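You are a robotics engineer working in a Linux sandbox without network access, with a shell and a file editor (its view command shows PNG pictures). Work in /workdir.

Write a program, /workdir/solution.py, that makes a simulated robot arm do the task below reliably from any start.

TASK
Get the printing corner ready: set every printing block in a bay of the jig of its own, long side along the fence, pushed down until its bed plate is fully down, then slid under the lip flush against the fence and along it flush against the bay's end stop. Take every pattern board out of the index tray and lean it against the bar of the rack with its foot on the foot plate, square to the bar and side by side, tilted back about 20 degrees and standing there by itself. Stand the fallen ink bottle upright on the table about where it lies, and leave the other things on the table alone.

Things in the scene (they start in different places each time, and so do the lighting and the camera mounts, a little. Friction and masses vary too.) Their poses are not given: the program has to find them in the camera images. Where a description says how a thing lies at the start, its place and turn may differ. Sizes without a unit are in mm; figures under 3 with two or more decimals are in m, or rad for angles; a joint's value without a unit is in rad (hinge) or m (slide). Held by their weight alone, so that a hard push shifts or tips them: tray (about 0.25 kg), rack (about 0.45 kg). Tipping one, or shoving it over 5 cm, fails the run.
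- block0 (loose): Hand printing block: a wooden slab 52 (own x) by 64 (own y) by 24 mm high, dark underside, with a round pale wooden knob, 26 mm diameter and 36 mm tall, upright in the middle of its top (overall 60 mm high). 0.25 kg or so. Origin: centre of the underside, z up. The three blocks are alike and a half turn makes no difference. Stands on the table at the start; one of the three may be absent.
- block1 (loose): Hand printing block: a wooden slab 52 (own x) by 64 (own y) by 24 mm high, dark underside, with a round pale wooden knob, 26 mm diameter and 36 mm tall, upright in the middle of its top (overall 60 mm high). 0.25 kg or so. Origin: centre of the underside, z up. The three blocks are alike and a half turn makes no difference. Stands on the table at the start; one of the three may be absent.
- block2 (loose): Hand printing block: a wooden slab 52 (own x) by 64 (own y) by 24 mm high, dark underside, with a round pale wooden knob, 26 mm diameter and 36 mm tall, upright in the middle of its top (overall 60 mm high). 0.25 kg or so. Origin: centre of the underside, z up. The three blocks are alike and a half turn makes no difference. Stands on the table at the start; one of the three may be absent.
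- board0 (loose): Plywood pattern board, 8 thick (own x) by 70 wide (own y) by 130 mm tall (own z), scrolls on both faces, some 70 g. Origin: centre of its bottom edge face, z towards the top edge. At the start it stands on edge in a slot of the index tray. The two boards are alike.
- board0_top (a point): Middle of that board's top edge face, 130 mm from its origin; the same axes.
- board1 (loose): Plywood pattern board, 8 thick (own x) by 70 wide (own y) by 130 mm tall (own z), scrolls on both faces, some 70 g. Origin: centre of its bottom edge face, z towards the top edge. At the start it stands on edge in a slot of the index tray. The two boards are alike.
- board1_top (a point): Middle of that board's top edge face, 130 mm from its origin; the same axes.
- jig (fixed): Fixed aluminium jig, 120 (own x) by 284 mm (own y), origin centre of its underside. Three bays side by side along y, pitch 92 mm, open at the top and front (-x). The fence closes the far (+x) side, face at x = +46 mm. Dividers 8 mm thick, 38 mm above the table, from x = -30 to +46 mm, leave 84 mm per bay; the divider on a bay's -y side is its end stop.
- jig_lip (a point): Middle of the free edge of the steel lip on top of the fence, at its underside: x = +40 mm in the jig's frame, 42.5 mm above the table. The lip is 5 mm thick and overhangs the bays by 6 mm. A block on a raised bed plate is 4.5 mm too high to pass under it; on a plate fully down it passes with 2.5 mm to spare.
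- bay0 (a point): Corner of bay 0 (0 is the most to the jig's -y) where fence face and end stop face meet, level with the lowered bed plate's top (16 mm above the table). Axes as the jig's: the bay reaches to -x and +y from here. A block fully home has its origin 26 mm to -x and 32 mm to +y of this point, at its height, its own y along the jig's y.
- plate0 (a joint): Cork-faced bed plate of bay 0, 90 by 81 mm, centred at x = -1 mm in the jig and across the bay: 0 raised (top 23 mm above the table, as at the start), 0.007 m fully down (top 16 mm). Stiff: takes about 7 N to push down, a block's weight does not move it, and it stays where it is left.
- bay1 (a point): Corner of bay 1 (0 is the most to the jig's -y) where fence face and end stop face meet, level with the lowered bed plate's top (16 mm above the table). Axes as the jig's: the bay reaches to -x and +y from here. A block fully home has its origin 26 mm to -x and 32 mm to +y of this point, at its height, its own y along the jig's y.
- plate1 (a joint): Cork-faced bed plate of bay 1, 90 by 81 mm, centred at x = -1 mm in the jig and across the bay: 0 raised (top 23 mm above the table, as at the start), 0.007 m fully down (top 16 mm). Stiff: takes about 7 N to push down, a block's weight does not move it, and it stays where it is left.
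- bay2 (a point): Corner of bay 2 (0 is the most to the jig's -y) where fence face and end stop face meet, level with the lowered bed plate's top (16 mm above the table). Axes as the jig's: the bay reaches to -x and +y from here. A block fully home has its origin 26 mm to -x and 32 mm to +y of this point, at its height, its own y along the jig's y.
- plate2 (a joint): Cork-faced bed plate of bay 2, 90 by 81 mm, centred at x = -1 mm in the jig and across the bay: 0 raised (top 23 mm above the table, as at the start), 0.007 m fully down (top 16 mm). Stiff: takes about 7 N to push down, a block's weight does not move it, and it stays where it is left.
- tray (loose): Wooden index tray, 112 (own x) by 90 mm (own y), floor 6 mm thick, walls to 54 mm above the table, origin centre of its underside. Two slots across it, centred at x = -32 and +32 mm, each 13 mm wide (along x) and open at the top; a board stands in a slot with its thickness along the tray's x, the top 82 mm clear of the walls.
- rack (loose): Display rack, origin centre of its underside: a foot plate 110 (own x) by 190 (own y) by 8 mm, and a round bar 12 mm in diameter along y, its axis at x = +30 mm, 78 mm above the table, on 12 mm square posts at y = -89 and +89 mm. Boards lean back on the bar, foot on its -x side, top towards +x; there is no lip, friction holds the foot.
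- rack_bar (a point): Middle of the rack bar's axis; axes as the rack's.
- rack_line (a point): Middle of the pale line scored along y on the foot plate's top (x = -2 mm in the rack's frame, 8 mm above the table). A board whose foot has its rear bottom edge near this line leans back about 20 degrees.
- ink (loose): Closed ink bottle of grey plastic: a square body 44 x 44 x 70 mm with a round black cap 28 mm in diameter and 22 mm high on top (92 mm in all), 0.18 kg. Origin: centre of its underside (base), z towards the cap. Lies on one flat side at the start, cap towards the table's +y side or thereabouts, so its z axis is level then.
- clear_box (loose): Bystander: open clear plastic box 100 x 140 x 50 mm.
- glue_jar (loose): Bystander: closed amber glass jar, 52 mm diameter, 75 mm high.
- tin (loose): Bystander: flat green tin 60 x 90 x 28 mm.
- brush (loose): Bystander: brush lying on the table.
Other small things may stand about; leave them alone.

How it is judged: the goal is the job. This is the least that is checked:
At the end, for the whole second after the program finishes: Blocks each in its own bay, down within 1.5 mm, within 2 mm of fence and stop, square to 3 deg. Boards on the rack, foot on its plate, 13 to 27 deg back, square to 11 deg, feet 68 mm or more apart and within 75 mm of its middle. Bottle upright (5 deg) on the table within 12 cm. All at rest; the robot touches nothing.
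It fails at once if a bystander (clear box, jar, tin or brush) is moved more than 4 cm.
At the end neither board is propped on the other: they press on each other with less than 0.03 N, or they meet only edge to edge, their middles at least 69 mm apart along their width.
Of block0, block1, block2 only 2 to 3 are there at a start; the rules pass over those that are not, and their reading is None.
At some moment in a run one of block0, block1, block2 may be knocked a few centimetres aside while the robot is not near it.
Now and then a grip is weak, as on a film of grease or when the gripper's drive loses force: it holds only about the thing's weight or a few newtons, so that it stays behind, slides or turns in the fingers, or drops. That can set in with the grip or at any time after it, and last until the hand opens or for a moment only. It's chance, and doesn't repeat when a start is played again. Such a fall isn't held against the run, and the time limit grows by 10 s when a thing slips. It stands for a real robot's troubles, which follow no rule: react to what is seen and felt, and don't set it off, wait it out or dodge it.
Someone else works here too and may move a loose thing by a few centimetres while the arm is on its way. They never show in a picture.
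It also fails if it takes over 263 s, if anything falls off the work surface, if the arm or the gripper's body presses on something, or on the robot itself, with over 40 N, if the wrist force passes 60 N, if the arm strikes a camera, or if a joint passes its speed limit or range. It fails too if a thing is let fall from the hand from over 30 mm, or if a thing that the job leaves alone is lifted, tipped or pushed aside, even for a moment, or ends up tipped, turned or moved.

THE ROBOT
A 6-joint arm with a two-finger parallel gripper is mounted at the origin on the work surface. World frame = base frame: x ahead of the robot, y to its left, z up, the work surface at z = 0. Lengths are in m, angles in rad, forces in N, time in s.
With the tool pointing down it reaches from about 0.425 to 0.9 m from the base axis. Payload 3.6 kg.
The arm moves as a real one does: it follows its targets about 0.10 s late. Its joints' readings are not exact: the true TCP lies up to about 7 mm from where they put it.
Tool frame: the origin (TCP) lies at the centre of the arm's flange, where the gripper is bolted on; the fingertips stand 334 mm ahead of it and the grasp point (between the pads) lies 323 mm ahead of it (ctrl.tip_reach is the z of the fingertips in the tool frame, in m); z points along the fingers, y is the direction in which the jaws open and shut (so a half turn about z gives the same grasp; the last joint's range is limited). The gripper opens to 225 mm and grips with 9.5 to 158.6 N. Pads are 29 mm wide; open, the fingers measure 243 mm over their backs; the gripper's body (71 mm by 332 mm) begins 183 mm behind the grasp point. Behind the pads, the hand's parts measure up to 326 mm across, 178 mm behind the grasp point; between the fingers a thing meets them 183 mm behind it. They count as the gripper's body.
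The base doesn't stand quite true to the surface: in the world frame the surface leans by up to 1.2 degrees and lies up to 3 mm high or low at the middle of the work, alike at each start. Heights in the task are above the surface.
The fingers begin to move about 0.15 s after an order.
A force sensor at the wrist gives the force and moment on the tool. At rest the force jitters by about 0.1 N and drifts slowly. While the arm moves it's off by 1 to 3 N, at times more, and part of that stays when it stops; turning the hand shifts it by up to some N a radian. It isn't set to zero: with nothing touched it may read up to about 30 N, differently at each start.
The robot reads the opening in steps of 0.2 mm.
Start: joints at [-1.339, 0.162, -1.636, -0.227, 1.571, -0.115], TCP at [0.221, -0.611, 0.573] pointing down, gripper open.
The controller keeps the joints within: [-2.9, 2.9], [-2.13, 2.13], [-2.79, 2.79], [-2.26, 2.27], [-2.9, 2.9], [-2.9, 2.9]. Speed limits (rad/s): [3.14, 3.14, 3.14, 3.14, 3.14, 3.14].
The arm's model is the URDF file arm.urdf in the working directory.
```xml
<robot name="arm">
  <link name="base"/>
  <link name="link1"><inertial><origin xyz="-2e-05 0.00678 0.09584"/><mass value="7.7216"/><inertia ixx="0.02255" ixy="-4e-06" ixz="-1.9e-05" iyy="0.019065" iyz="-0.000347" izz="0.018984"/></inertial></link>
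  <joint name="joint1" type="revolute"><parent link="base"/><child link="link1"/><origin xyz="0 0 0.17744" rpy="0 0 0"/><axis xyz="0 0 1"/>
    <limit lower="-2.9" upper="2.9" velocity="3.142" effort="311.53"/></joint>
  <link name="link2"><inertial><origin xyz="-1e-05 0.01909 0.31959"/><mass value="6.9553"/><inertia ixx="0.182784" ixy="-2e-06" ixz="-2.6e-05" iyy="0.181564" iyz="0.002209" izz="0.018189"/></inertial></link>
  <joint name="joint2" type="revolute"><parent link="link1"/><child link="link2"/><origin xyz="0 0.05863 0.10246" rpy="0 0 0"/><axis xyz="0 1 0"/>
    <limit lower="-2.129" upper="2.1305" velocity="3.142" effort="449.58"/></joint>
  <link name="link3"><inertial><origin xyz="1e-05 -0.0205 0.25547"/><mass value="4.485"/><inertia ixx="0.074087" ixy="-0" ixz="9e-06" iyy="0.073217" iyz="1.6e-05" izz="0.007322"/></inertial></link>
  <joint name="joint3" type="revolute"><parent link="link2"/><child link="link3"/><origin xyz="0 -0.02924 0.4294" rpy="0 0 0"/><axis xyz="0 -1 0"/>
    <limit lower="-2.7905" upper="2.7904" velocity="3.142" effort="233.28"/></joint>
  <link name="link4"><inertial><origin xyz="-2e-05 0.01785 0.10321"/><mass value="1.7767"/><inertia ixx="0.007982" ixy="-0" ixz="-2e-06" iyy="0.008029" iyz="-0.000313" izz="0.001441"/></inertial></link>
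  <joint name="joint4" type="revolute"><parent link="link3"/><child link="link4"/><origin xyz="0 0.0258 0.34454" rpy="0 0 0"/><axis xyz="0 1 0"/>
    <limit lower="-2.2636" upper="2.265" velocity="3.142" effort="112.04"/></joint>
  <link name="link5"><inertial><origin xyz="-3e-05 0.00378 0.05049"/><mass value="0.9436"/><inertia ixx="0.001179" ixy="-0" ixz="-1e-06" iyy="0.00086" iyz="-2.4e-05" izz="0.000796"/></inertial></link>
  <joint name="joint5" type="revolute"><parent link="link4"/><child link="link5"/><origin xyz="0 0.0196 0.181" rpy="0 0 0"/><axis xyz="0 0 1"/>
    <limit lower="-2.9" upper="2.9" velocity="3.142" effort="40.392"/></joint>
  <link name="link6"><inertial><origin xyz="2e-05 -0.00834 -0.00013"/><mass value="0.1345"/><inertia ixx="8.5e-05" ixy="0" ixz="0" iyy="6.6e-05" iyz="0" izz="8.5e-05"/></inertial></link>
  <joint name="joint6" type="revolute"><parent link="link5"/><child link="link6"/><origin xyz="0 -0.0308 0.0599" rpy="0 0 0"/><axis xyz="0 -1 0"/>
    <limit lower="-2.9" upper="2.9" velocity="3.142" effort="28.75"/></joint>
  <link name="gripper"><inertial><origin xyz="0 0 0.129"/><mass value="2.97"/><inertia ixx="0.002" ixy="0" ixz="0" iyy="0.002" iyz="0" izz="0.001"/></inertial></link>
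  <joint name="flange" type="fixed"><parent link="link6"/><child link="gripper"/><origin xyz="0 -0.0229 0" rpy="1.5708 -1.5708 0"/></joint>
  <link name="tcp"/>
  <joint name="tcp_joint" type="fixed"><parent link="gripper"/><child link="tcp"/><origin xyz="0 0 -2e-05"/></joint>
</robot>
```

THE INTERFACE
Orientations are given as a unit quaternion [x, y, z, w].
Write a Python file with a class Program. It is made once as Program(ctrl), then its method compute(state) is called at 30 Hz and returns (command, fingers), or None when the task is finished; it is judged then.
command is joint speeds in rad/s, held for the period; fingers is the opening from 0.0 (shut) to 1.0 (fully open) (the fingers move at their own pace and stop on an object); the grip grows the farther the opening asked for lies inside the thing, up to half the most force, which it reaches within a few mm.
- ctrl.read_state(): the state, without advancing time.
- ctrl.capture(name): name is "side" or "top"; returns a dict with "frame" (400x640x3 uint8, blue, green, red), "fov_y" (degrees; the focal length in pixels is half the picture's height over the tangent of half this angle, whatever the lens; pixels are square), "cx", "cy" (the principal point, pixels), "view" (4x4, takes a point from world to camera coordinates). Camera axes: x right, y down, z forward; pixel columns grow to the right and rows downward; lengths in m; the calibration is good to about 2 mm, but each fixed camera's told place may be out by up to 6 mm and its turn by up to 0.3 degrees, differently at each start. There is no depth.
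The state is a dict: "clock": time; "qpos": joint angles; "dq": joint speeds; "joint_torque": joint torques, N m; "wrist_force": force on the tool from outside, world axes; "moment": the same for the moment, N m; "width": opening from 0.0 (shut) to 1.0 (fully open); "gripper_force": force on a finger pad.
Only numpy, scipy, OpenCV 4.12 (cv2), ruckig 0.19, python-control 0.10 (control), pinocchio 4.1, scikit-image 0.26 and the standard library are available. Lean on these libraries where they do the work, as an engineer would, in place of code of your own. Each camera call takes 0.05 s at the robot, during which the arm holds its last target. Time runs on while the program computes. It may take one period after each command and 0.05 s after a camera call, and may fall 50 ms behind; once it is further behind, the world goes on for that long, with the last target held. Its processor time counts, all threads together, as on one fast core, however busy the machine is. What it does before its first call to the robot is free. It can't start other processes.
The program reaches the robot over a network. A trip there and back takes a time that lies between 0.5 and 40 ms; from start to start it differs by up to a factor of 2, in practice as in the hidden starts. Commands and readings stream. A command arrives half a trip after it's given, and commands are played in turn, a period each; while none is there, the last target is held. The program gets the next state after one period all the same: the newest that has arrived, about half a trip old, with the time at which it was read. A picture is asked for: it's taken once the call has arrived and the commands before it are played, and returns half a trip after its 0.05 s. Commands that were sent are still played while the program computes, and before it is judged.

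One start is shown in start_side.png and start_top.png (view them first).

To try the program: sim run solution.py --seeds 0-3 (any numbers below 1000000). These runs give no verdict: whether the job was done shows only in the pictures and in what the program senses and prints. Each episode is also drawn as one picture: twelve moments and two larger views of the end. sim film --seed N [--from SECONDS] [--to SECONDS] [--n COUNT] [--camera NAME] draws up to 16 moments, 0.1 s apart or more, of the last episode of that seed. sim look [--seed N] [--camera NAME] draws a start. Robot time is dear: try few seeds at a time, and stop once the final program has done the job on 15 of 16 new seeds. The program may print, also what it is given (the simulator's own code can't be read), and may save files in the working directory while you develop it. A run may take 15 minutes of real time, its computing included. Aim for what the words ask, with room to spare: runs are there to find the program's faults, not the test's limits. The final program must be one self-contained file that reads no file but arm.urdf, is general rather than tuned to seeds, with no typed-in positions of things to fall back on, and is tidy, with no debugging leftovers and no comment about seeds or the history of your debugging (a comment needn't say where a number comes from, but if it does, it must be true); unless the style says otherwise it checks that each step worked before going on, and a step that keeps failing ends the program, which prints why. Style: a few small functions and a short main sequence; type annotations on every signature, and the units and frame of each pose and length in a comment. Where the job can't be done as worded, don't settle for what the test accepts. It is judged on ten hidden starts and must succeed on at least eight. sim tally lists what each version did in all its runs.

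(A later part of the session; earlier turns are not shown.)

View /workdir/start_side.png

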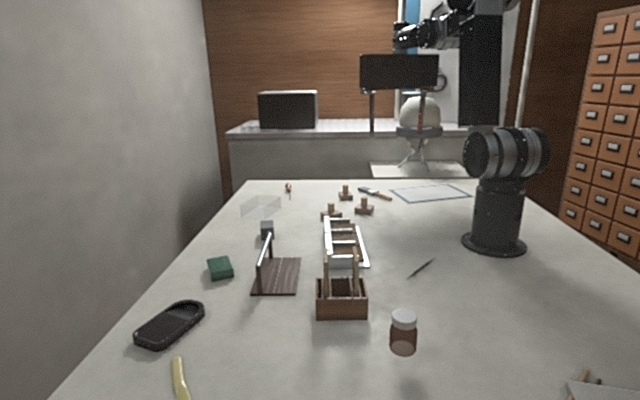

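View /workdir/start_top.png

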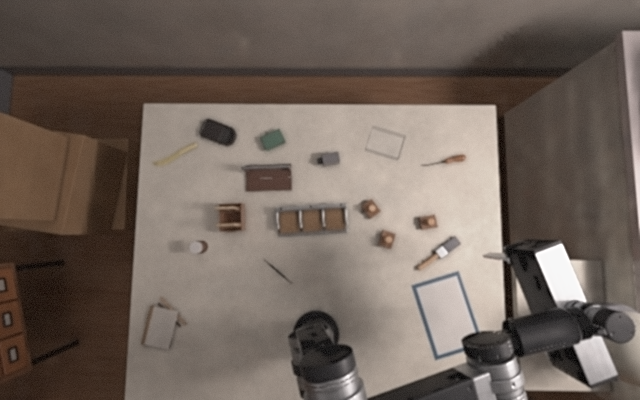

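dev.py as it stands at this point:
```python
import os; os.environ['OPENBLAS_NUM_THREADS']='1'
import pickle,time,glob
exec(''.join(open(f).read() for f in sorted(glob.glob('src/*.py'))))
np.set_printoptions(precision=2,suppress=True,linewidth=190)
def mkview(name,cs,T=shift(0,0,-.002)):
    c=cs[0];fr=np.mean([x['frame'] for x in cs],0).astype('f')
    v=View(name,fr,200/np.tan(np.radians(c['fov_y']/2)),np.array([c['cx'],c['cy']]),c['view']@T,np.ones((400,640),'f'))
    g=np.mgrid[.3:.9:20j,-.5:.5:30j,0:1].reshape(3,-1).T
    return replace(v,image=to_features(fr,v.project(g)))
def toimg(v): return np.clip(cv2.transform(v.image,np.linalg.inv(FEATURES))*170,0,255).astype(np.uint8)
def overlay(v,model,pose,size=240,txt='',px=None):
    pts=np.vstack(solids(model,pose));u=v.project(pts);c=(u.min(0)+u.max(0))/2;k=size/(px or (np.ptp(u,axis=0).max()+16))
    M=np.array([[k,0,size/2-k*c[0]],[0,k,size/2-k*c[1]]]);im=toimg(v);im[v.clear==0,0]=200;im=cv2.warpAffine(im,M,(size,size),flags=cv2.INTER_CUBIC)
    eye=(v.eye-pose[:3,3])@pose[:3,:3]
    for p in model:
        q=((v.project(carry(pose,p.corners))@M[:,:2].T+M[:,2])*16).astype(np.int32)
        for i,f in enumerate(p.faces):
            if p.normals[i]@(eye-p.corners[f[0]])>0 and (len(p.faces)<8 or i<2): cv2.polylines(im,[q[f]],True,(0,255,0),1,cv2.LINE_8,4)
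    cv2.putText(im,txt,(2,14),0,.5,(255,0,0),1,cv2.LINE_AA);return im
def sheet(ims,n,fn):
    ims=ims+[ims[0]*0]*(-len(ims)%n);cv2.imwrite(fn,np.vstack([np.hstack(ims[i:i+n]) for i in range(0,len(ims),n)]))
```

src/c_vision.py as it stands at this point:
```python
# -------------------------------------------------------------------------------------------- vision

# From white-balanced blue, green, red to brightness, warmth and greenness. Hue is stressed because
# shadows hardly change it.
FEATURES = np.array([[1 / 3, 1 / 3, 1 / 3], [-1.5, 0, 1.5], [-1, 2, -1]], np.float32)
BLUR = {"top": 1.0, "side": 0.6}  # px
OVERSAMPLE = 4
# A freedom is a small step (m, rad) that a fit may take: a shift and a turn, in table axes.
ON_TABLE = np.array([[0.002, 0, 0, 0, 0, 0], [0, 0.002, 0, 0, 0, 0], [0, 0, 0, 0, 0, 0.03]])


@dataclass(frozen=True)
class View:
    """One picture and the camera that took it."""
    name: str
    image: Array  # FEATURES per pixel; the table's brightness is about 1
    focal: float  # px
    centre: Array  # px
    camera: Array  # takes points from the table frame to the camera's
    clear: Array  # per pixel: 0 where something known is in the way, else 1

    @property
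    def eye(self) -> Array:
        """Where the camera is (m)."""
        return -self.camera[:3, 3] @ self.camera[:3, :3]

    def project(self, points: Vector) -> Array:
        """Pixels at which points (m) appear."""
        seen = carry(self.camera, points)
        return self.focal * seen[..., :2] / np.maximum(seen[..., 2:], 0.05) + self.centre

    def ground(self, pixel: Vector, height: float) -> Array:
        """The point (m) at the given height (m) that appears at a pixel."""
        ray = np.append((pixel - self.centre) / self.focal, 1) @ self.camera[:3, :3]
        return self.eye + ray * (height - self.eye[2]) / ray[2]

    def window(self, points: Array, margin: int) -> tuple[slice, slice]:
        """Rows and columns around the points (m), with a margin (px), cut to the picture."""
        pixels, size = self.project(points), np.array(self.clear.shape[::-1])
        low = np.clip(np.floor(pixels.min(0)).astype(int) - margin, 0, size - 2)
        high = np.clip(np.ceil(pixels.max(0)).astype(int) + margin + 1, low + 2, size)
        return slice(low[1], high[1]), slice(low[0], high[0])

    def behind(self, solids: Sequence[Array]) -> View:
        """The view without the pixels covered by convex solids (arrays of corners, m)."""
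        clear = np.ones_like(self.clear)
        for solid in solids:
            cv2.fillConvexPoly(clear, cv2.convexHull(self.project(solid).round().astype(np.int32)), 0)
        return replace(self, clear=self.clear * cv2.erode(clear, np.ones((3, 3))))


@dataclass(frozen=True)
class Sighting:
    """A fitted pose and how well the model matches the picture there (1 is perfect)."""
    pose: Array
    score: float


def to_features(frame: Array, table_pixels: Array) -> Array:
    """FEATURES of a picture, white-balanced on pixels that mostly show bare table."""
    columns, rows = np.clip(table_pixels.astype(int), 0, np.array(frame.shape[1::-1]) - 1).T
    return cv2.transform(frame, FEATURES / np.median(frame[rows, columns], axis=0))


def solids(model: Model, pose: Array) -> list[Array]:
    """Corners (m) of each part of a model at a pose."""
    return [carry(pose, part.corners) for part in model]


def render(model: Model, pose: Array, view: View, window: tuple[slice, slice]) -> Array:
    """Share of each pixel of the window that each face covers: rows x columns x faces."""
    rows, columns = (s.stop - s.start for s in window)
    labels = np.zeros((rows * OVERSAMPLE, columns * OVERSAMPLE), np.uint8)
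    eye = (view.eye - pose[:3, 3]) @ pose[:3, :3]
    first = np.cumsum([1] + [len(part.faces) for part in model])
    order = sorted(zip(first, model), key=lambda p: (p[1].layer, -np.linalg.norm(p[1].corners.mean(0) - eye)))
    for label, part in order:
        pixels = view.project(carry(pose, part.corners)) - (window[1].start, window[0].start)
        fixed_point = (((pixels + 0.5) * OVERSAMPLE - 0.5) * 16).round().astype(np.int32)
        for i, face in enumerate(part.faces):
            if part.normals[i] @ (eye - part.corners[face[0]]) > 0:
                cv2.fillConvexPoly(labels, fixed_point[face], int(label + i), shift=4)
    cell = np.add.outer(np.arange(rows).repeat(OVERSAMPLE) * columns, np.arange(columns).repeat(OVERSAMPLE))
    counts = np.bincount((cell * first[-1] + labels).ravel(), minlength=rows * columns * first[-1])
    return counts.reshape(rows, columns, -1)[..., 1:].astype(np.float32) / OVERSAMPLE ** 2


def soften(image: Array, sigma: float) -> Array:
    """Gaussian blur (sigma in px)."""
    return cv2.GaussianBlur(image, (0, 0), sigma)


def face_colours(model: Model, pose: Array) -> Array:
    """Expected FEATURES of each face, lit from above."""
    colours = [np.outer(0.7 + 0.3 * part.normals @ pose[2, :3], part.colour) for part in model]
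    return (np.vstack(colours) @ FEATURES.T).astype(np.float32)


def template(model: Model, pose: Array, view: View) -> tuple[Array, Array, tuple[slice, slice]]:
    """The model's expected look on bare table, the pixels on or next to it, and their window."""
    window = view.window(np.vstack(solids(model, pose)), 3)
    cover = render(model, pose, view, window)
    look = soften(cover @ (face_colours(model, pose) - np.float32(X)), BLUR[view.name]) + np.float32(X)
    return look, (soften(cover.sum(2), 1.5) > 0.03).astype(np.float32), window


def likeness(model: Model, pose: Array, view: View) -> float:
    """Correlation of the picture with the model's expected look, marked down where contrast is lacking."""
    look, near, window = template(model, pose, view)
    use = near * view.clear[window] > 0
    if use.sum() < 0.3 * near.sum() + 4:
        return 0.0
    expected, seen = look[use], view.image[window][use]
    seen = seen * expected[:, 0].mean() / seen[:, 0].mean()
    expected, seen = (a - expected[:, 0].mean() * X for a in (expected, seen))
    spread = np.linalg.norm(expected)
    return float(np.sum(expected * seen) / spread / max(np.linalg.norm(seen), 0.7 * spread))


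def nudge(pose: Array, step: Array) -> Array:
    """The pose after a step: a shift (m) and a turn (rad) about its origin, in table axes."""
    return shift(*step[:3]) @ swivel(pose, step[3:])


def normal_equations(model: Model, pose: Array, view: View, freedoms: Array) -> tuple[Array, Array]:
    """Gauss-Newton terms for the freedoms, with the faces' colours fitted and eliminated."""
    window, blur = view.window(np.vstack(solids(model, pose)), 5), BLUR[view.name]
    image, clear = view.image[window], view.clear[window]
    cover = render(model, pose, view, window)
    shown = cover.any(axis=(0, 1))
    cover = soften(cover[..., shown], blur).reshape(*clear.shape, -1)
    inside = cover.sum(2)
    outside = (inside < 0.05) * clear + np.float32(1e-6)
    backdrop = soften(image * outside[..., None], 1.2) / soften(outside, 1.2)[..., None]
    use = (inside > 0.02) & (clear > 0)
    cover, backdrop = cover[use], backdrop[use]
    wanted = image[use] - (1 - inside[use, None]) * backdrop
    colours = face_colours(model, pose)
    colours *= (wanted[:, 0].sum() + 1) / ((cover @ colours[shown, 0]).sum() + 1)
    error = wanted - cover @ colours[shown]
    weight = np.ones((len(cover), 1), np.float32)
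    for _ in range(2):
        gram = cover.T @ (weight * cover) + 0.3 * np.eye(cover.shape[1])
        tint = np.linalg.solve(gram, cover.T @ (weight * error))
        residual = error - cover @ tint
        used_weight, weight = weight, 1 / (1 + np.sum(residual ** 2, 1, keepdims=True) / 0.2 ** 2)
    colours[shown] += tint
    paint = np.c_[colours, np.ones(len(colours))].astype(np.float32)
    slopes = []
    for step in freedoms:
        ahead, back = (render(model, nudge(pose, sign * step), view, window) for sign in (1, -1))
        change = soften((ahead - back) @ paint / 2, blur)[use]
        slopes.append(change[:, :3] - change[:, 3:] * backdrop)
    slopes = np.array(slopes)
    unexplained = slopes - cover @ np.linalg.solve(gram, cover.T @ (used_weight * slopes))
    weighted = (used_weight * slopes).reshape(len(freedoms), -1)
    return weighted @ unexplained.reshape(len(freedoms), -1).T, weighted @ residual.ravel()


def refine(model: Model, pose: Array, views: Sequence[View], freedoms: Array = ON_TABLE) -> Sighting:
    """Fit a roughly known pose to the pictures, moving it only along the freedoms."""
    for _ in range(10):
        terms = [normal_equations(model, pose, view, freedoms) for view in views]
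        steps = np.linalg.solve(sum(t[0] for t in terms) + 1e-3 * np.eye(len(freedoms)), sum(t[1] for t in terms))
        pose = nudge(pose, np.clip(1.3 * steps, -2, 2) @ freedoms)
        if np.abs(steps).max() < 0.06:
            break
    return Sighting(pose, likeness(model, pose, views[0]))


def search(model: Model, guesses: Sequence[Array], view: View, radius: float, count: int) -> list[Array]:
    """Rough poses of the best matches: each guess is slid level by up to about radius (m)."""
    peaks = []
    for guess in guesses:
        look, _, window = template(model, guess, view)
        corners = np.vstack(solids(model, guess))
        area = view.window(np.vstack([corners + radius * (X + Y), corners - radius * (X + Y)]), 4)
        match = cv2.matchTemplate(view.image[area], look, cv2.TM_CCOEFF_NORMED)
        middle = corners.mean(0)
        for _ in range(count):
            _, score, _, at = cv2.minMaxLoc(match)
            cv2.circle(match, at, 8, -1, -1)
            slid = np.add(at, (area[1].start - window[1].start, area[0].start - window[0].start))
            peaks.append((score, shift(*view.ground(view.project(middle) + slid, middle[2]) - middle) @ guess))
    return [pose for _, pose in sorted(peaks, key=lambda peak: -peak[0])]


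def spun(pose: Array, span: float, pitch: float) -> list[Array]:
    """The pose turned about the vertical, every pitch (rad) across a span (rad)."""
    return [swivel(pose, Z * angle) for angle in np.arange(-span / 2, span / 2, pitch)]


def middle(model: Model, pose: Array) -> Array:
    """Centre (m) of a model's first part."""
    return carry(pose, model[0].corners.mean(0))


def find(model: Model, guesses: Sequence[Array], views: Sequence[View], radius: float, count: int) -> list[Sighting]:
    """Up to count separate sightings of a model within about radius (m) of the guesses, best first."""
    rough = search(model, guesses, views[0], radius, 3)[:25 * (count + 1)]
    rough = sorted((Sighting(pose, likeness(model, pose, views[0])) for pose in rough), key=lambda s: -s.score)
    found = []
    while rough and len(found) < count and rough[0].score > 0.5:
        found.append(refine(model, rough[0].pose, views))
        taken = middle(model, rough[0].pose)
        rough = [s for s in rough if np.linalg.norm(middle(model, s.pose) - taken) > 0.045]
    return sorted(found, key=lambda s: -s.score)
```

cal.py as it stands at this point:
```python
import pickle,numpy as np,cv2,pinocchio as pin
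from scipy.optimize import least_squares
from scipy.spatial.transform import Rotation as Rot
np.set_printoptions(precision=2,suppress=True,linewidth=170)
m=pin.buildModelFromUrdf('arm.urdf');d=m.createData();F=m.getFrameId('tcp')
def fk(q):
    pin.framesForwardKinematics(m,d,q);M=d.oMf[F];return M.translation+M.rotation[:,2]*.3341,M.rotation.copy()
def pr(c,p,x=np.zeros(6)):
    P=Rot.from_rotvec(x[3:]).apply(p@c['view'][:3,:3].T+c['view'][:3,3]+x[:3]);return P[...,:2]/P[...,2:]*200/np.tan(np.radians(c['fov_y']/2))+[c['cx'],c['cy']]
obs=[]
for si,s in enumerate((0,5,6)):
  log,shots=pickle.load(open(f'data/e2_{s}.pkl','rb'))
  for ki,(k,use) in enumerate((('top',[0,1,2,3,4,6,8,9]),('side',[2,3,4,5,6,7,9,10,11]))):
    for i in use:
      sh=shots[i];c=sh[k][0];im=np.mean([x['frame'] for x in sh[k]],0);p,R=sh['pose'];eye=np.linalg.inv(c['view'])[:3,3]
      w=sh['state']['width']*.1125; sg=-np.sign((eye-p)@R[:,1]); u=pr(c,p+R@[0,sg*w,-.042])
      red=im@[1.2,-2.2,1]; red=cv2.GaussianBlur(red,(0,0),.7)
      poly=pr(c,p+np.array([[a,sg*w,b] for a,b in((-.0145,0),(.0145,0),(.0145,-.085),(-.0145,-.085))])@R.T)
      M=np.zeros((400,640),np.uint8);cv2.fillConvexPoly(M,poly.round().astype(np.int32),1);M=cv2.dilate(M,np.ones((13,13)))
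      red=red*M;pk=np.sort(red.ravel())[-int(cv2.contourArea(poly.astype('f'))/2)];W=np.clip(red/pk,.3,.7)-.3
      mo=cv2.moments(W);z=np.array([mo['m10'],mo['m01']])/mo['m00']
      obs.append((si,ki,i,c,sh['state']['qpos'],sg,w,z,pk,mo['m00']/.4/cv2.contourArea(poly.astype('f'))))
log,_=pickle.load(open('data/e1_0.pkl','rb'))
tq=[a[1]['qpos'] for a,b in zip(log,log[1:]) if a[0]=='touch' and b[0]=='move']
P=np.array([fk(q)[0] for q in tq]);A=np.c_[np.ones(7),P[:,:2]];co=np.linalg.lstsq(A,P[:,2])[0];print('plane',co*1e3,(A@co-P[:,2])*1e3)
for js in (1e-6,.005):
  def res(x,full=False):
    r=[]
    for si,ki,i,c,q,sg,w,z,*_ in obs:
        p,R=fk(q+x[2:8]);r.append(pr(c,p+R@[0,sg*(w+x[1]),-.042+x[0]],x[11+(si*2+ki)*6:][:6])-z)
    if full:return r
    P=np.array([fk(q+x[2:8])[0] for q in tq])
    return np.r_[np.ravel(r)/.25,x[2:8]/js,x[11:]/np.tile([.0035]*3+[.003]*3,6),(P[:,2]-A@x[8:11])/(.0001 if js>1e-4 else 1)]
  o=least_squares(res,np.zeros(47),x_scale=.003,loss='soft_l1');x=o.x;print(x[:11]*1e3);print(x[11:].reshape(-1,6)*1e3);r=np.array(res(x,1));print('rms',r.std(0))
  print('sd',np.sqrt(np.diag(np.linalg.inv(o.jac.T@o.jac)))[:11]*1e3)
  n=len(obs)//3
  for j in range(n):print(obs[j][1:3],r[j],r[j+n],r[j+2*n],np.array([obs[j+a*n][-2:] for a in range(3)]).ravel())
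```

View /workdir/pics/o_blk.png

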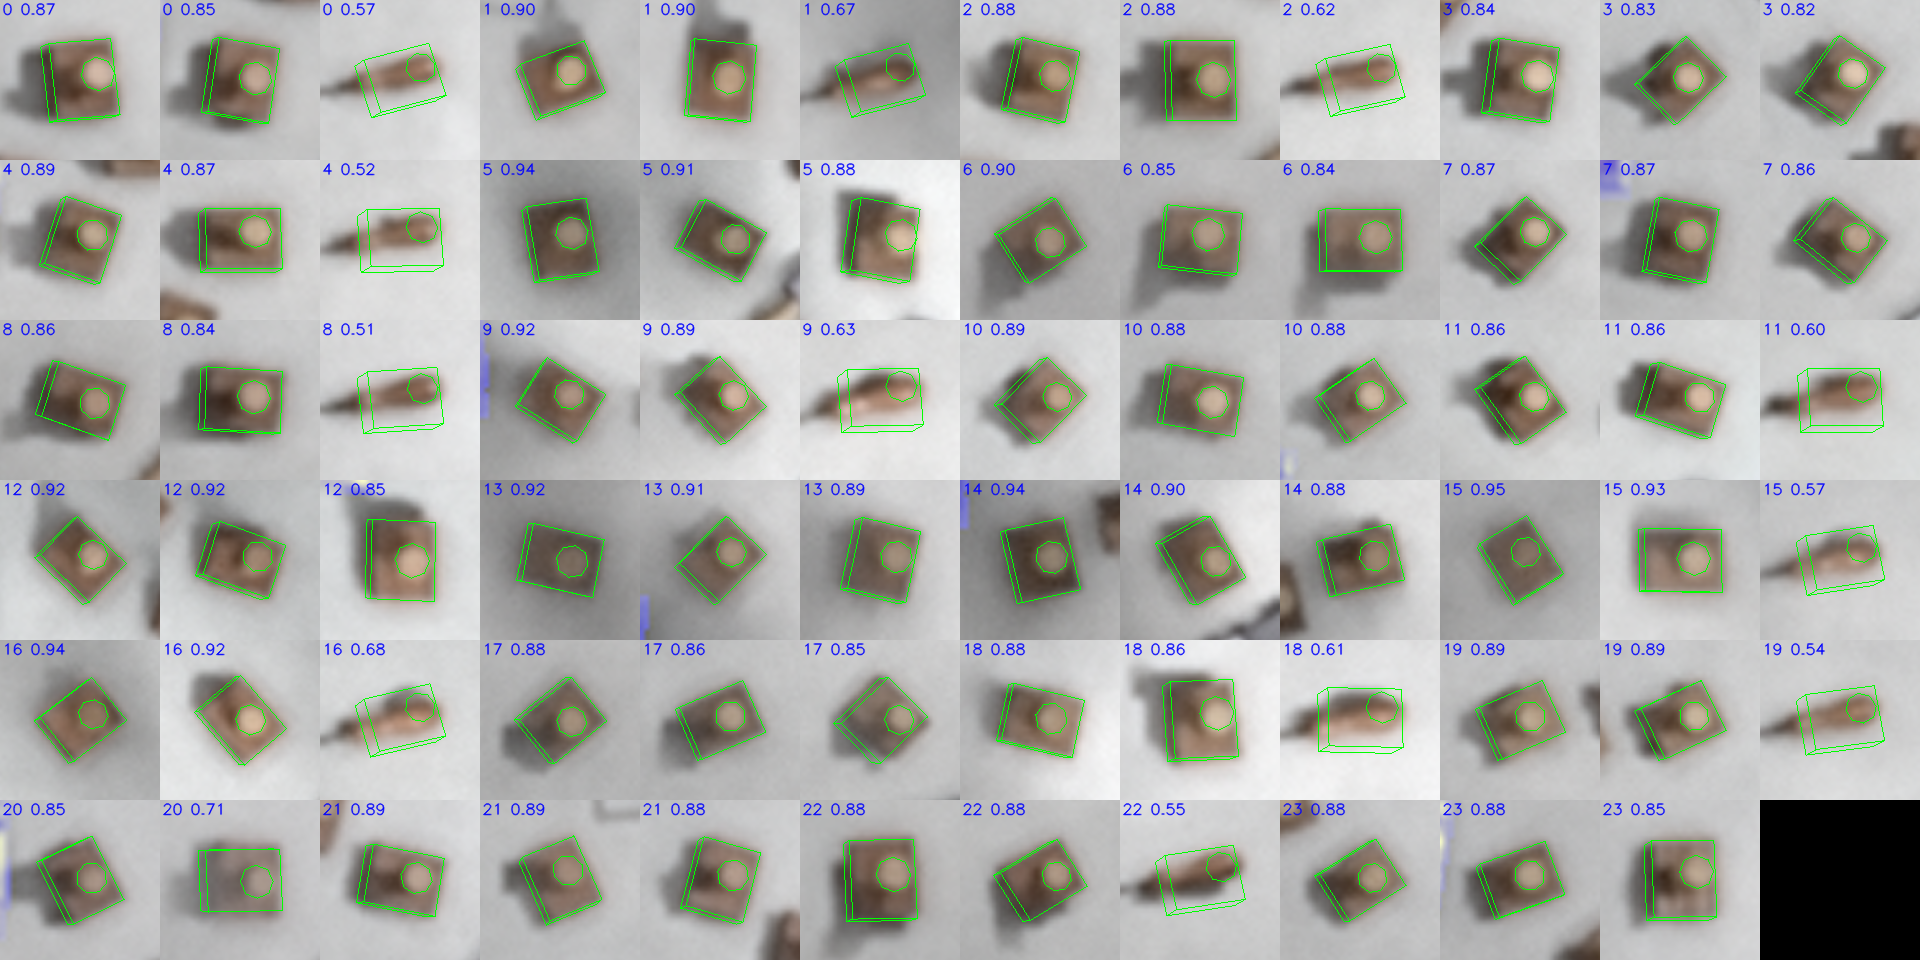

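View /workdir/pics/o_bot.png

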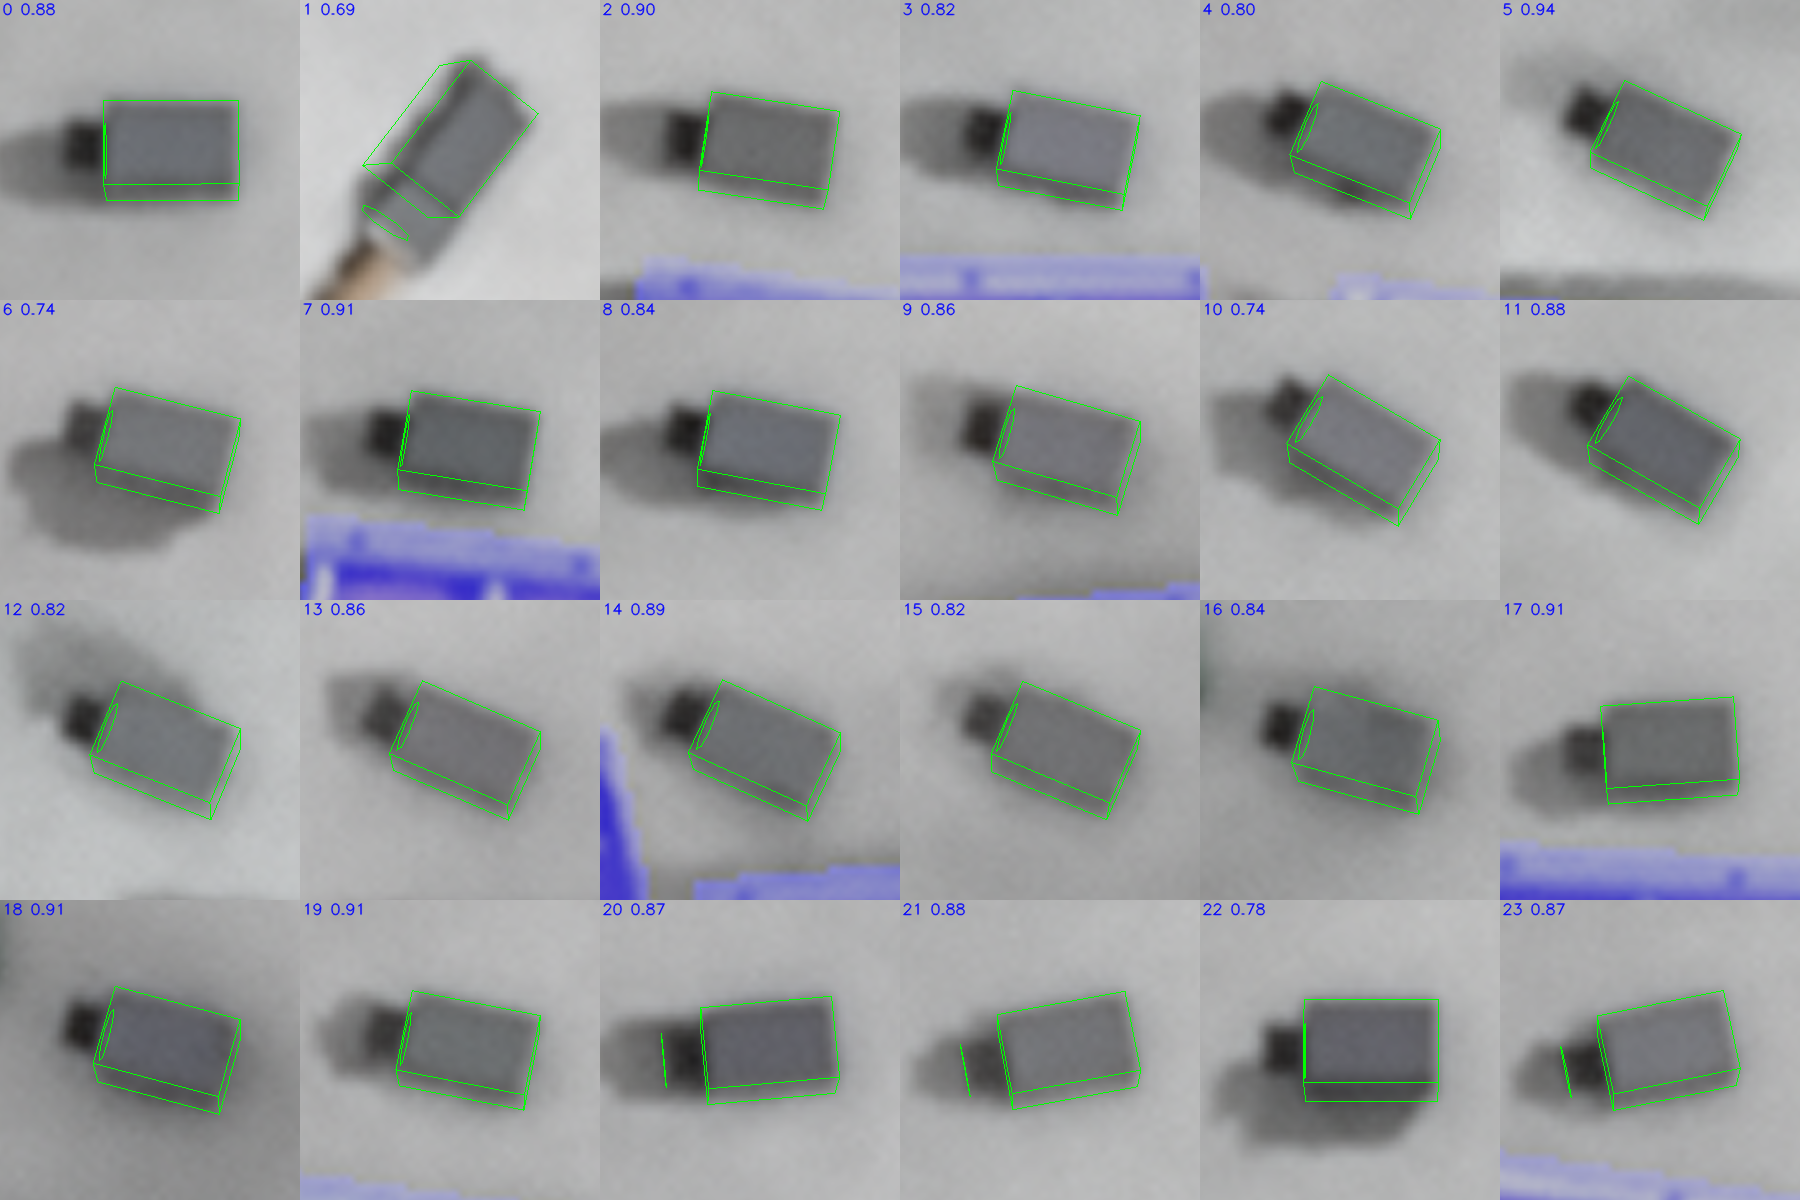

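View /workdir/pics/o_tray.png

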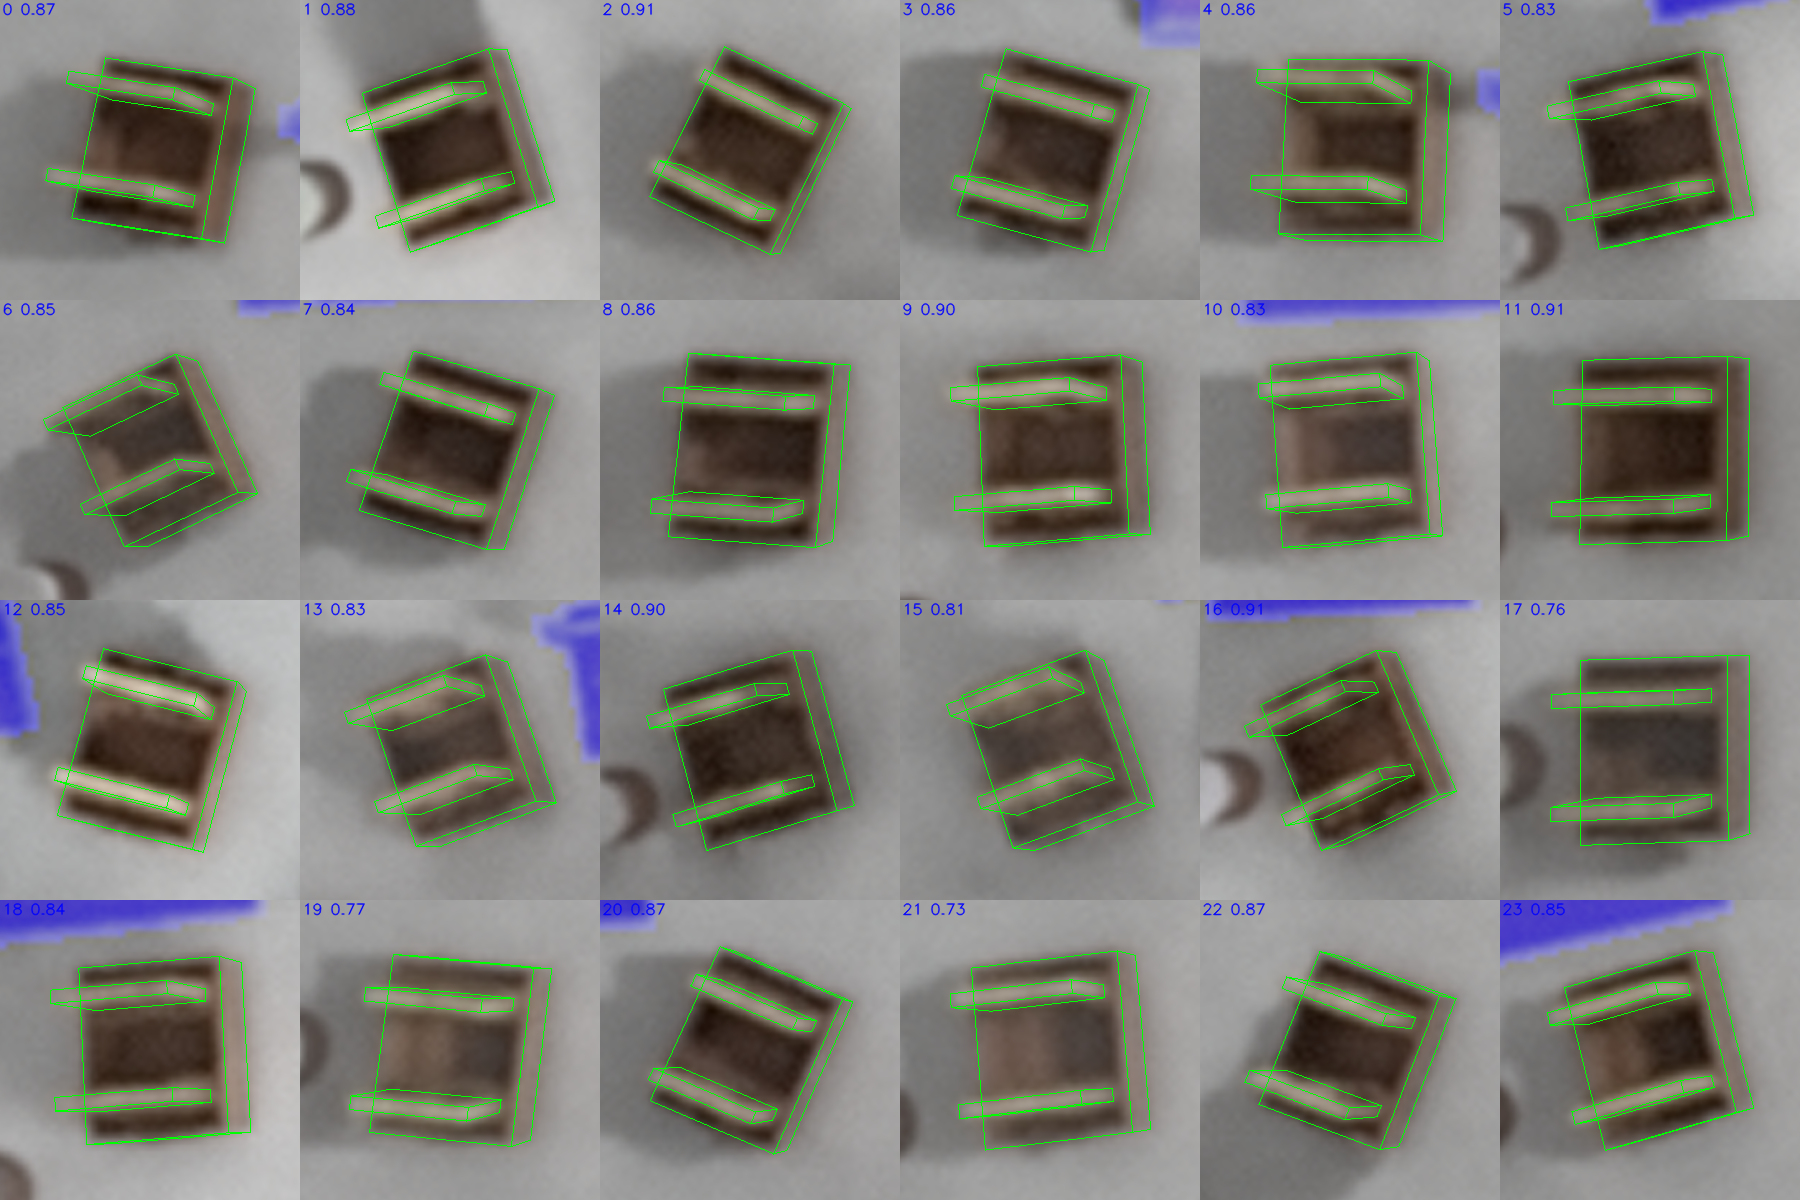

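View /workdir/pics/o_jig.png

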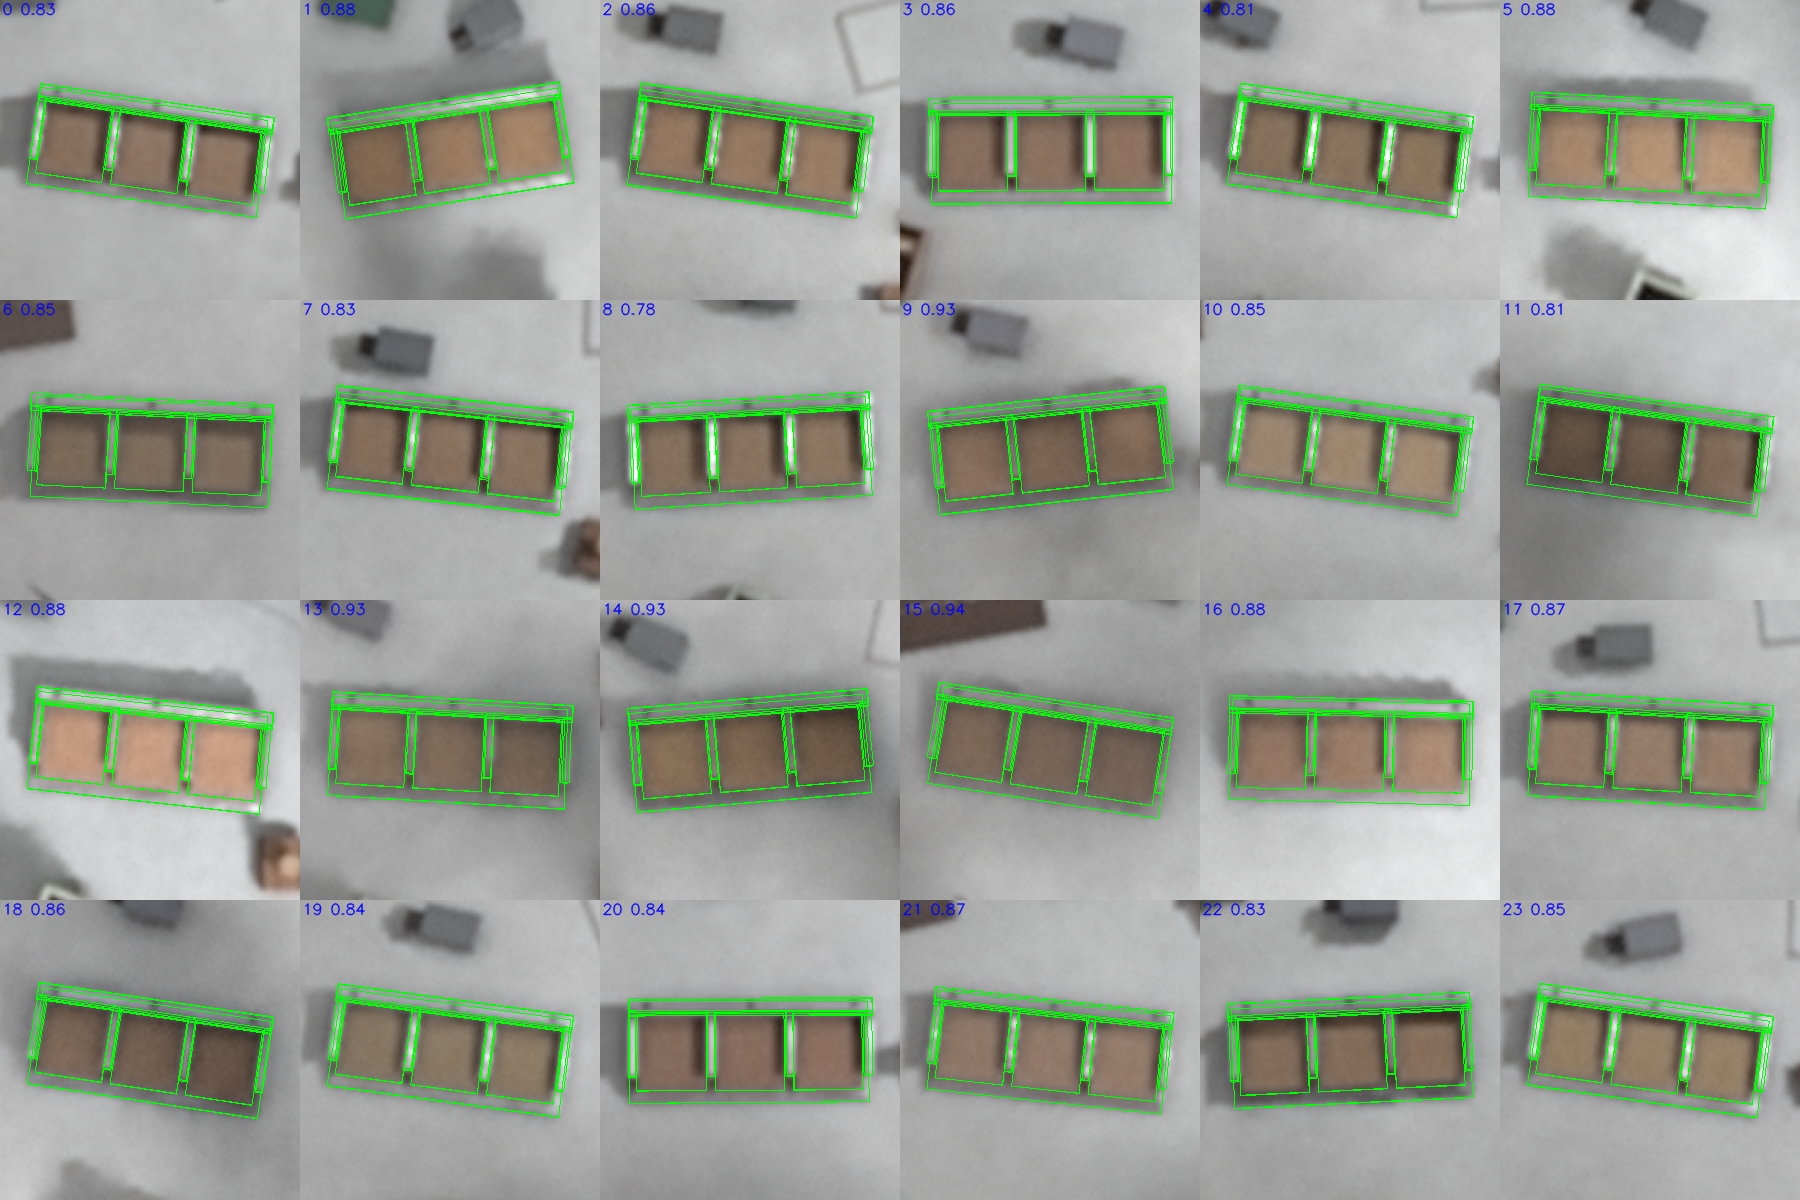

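```bash
cd /workdir; python - <<'E'
p='src/c_vision.py';s=open(p).read()
s=s.replace('''freedoms: Array) -> tuple[Array, Array]:
    """Gauss-Newton terms for the freedoms, with the faces' colours fitted and eliminated."""''','''freedoms: Array) -> tuple[Array, Array, float]:
    """Gauss-Newton terms for the freedoms, with the faces' colours fitted and eliminated, and the misfit."""''')
s=s.replace('''    return weighted @ unexplained.reshape(len(freedoms), -1).T, weighted @ residual.ravel()''','''    misfit = float(-np.log(weight).sum() / max(len(weight), 1))
    return weighted @ unexplained.reshape(len(freedoms), -1).T, weighted @ residual.ravel(), misfit''')
s=s.replace("return Sighting(pose, likeness(model, pose, views[0]))","return Sighting(pose, likeness(model, pose, views[0]), sum(t[2] for t in terms))")
s=s.replace("    score: float\n","    score: float\n    misfit: float = 0.0  # what the fit leaves unexplained\n")
open(p,'w').write(s)
E
cat > cal2.py <<'E'
from dev import *
m=pin.buildModelFromUrdf('arm.urdf');d=m.createData();F=m.getFrameId('tcp')
def fk(q):
    pin.framesForwardKinematics(m,d,q);return d.oMf[F].homogeneous@shift(0,0,.3341)
def fingers(w,L,t,T=9):
    h=w*500;P=[]
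    for s in(-1,1):
        P+=[box((-14.5,14.5),sorted((s*h,s*(h+t))),(-L,0),RED),box((-14.5,14.5),sorted((s*(h+t),s*(h+T))),(-L,0),(.8,.8,.8)),box((-14.5,14.5),sorted((s*(h+t),s*(h+T))),(-L-25,-L),(.8,.8,.8),-1)]
    return P
D=[]
for si,s in enumerate((0,5,6)):
  log,shots=pickle.load(open(f'data/e2_{s}.pkl','rb'))
  for ki,(k,use) in enumerate((('top',[0,1,2,3,4,5,6,7,8,9,11]),('side',[1,2,3,4,5,6,7,9,10,11]))):
    for i in use:
      sh=shots[i];H=fk(sh['state']['qpos']);v=mkview(k,sh[k],np.eye(4)).behind(solids([box((-38,38),(-168,168),(-334,-190),BLACK)],H));D.append((si,ki,i,v,H,sh['state']))
def fit(v,H,st,*a):
    M=fingers(st['width']*.225,*a);fr=np.c_[v.camera[:2,:3]*.002,np.zeros((2,3))]
    r=refine(M,H,[v],fr);return M,refine(M,r.pose,[v],fr)
if __name__=='__main__':
  for a in [(L,2,9) for L in(94,97,100,103,106,109)]+[(103,t,9) for t in(.5,1,3,4)]+[(103,2,T) for T in (7,11)]:
    print(a,[np.mean([fit(*x[3:],*a)[1].misfit for x in D if x[1]==k]).round(4) for k in(0,1)])
  for b in (.4,.6,.8,1,1.2):
    BLUR.update(top=b,side=b);print(b,[np.mean([fit(*x[3:],103,2)[1].misfit for x in D if x[1]==k]).round(4) for k in(0,1)])
E
python cal2.py
```

```text
(94, 2, 9) [np.float64(0.0809), np.float64(0.134)]
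(97, 2, 9) [np.float64(0.0828), np.float64(0.1339)]
(100, 2, 9) [np.float64(0.0834), np.float64(0.1343)]
(103, 2, 9) [np.float64(0.0863), np.float64(0.1366)]
(106, 2, 9) [np.float64(0.0878), np.float64(0.1414)]
(109, 2, 9) [np.float64(0.0921), np.float64(0.1481)]
(103, 0.5, 9) [np.float64(0.0874), np.float64(0.148)]
(103, 1, 9) [np.float64(0.087), np.float64(0.1427)]
(103, 3, 9) [np.float64(0.0854), np.float64(0.1351)]
(103, 4, 9) [np.float64(0.0864), np.float64(0.137)]
(103, 2, 7) [np.float64(0.0971), np.float64(0.1481)]
(103, 2, 11) [np.float64(0.0808), np.float64(0.1423)]
0.4 [np.float64(0.1365), np.float64(0.1497)]
0.6 [np.float64(0.1078), np.float64(0.1366)]
0.8 [np.float64(0.092), np.float64(0.1316)]
1 [np.float64(0.0863), np.float64(0.1346)]
1.2 [np.float64(0.0899), np.float64(0.1431)]
```

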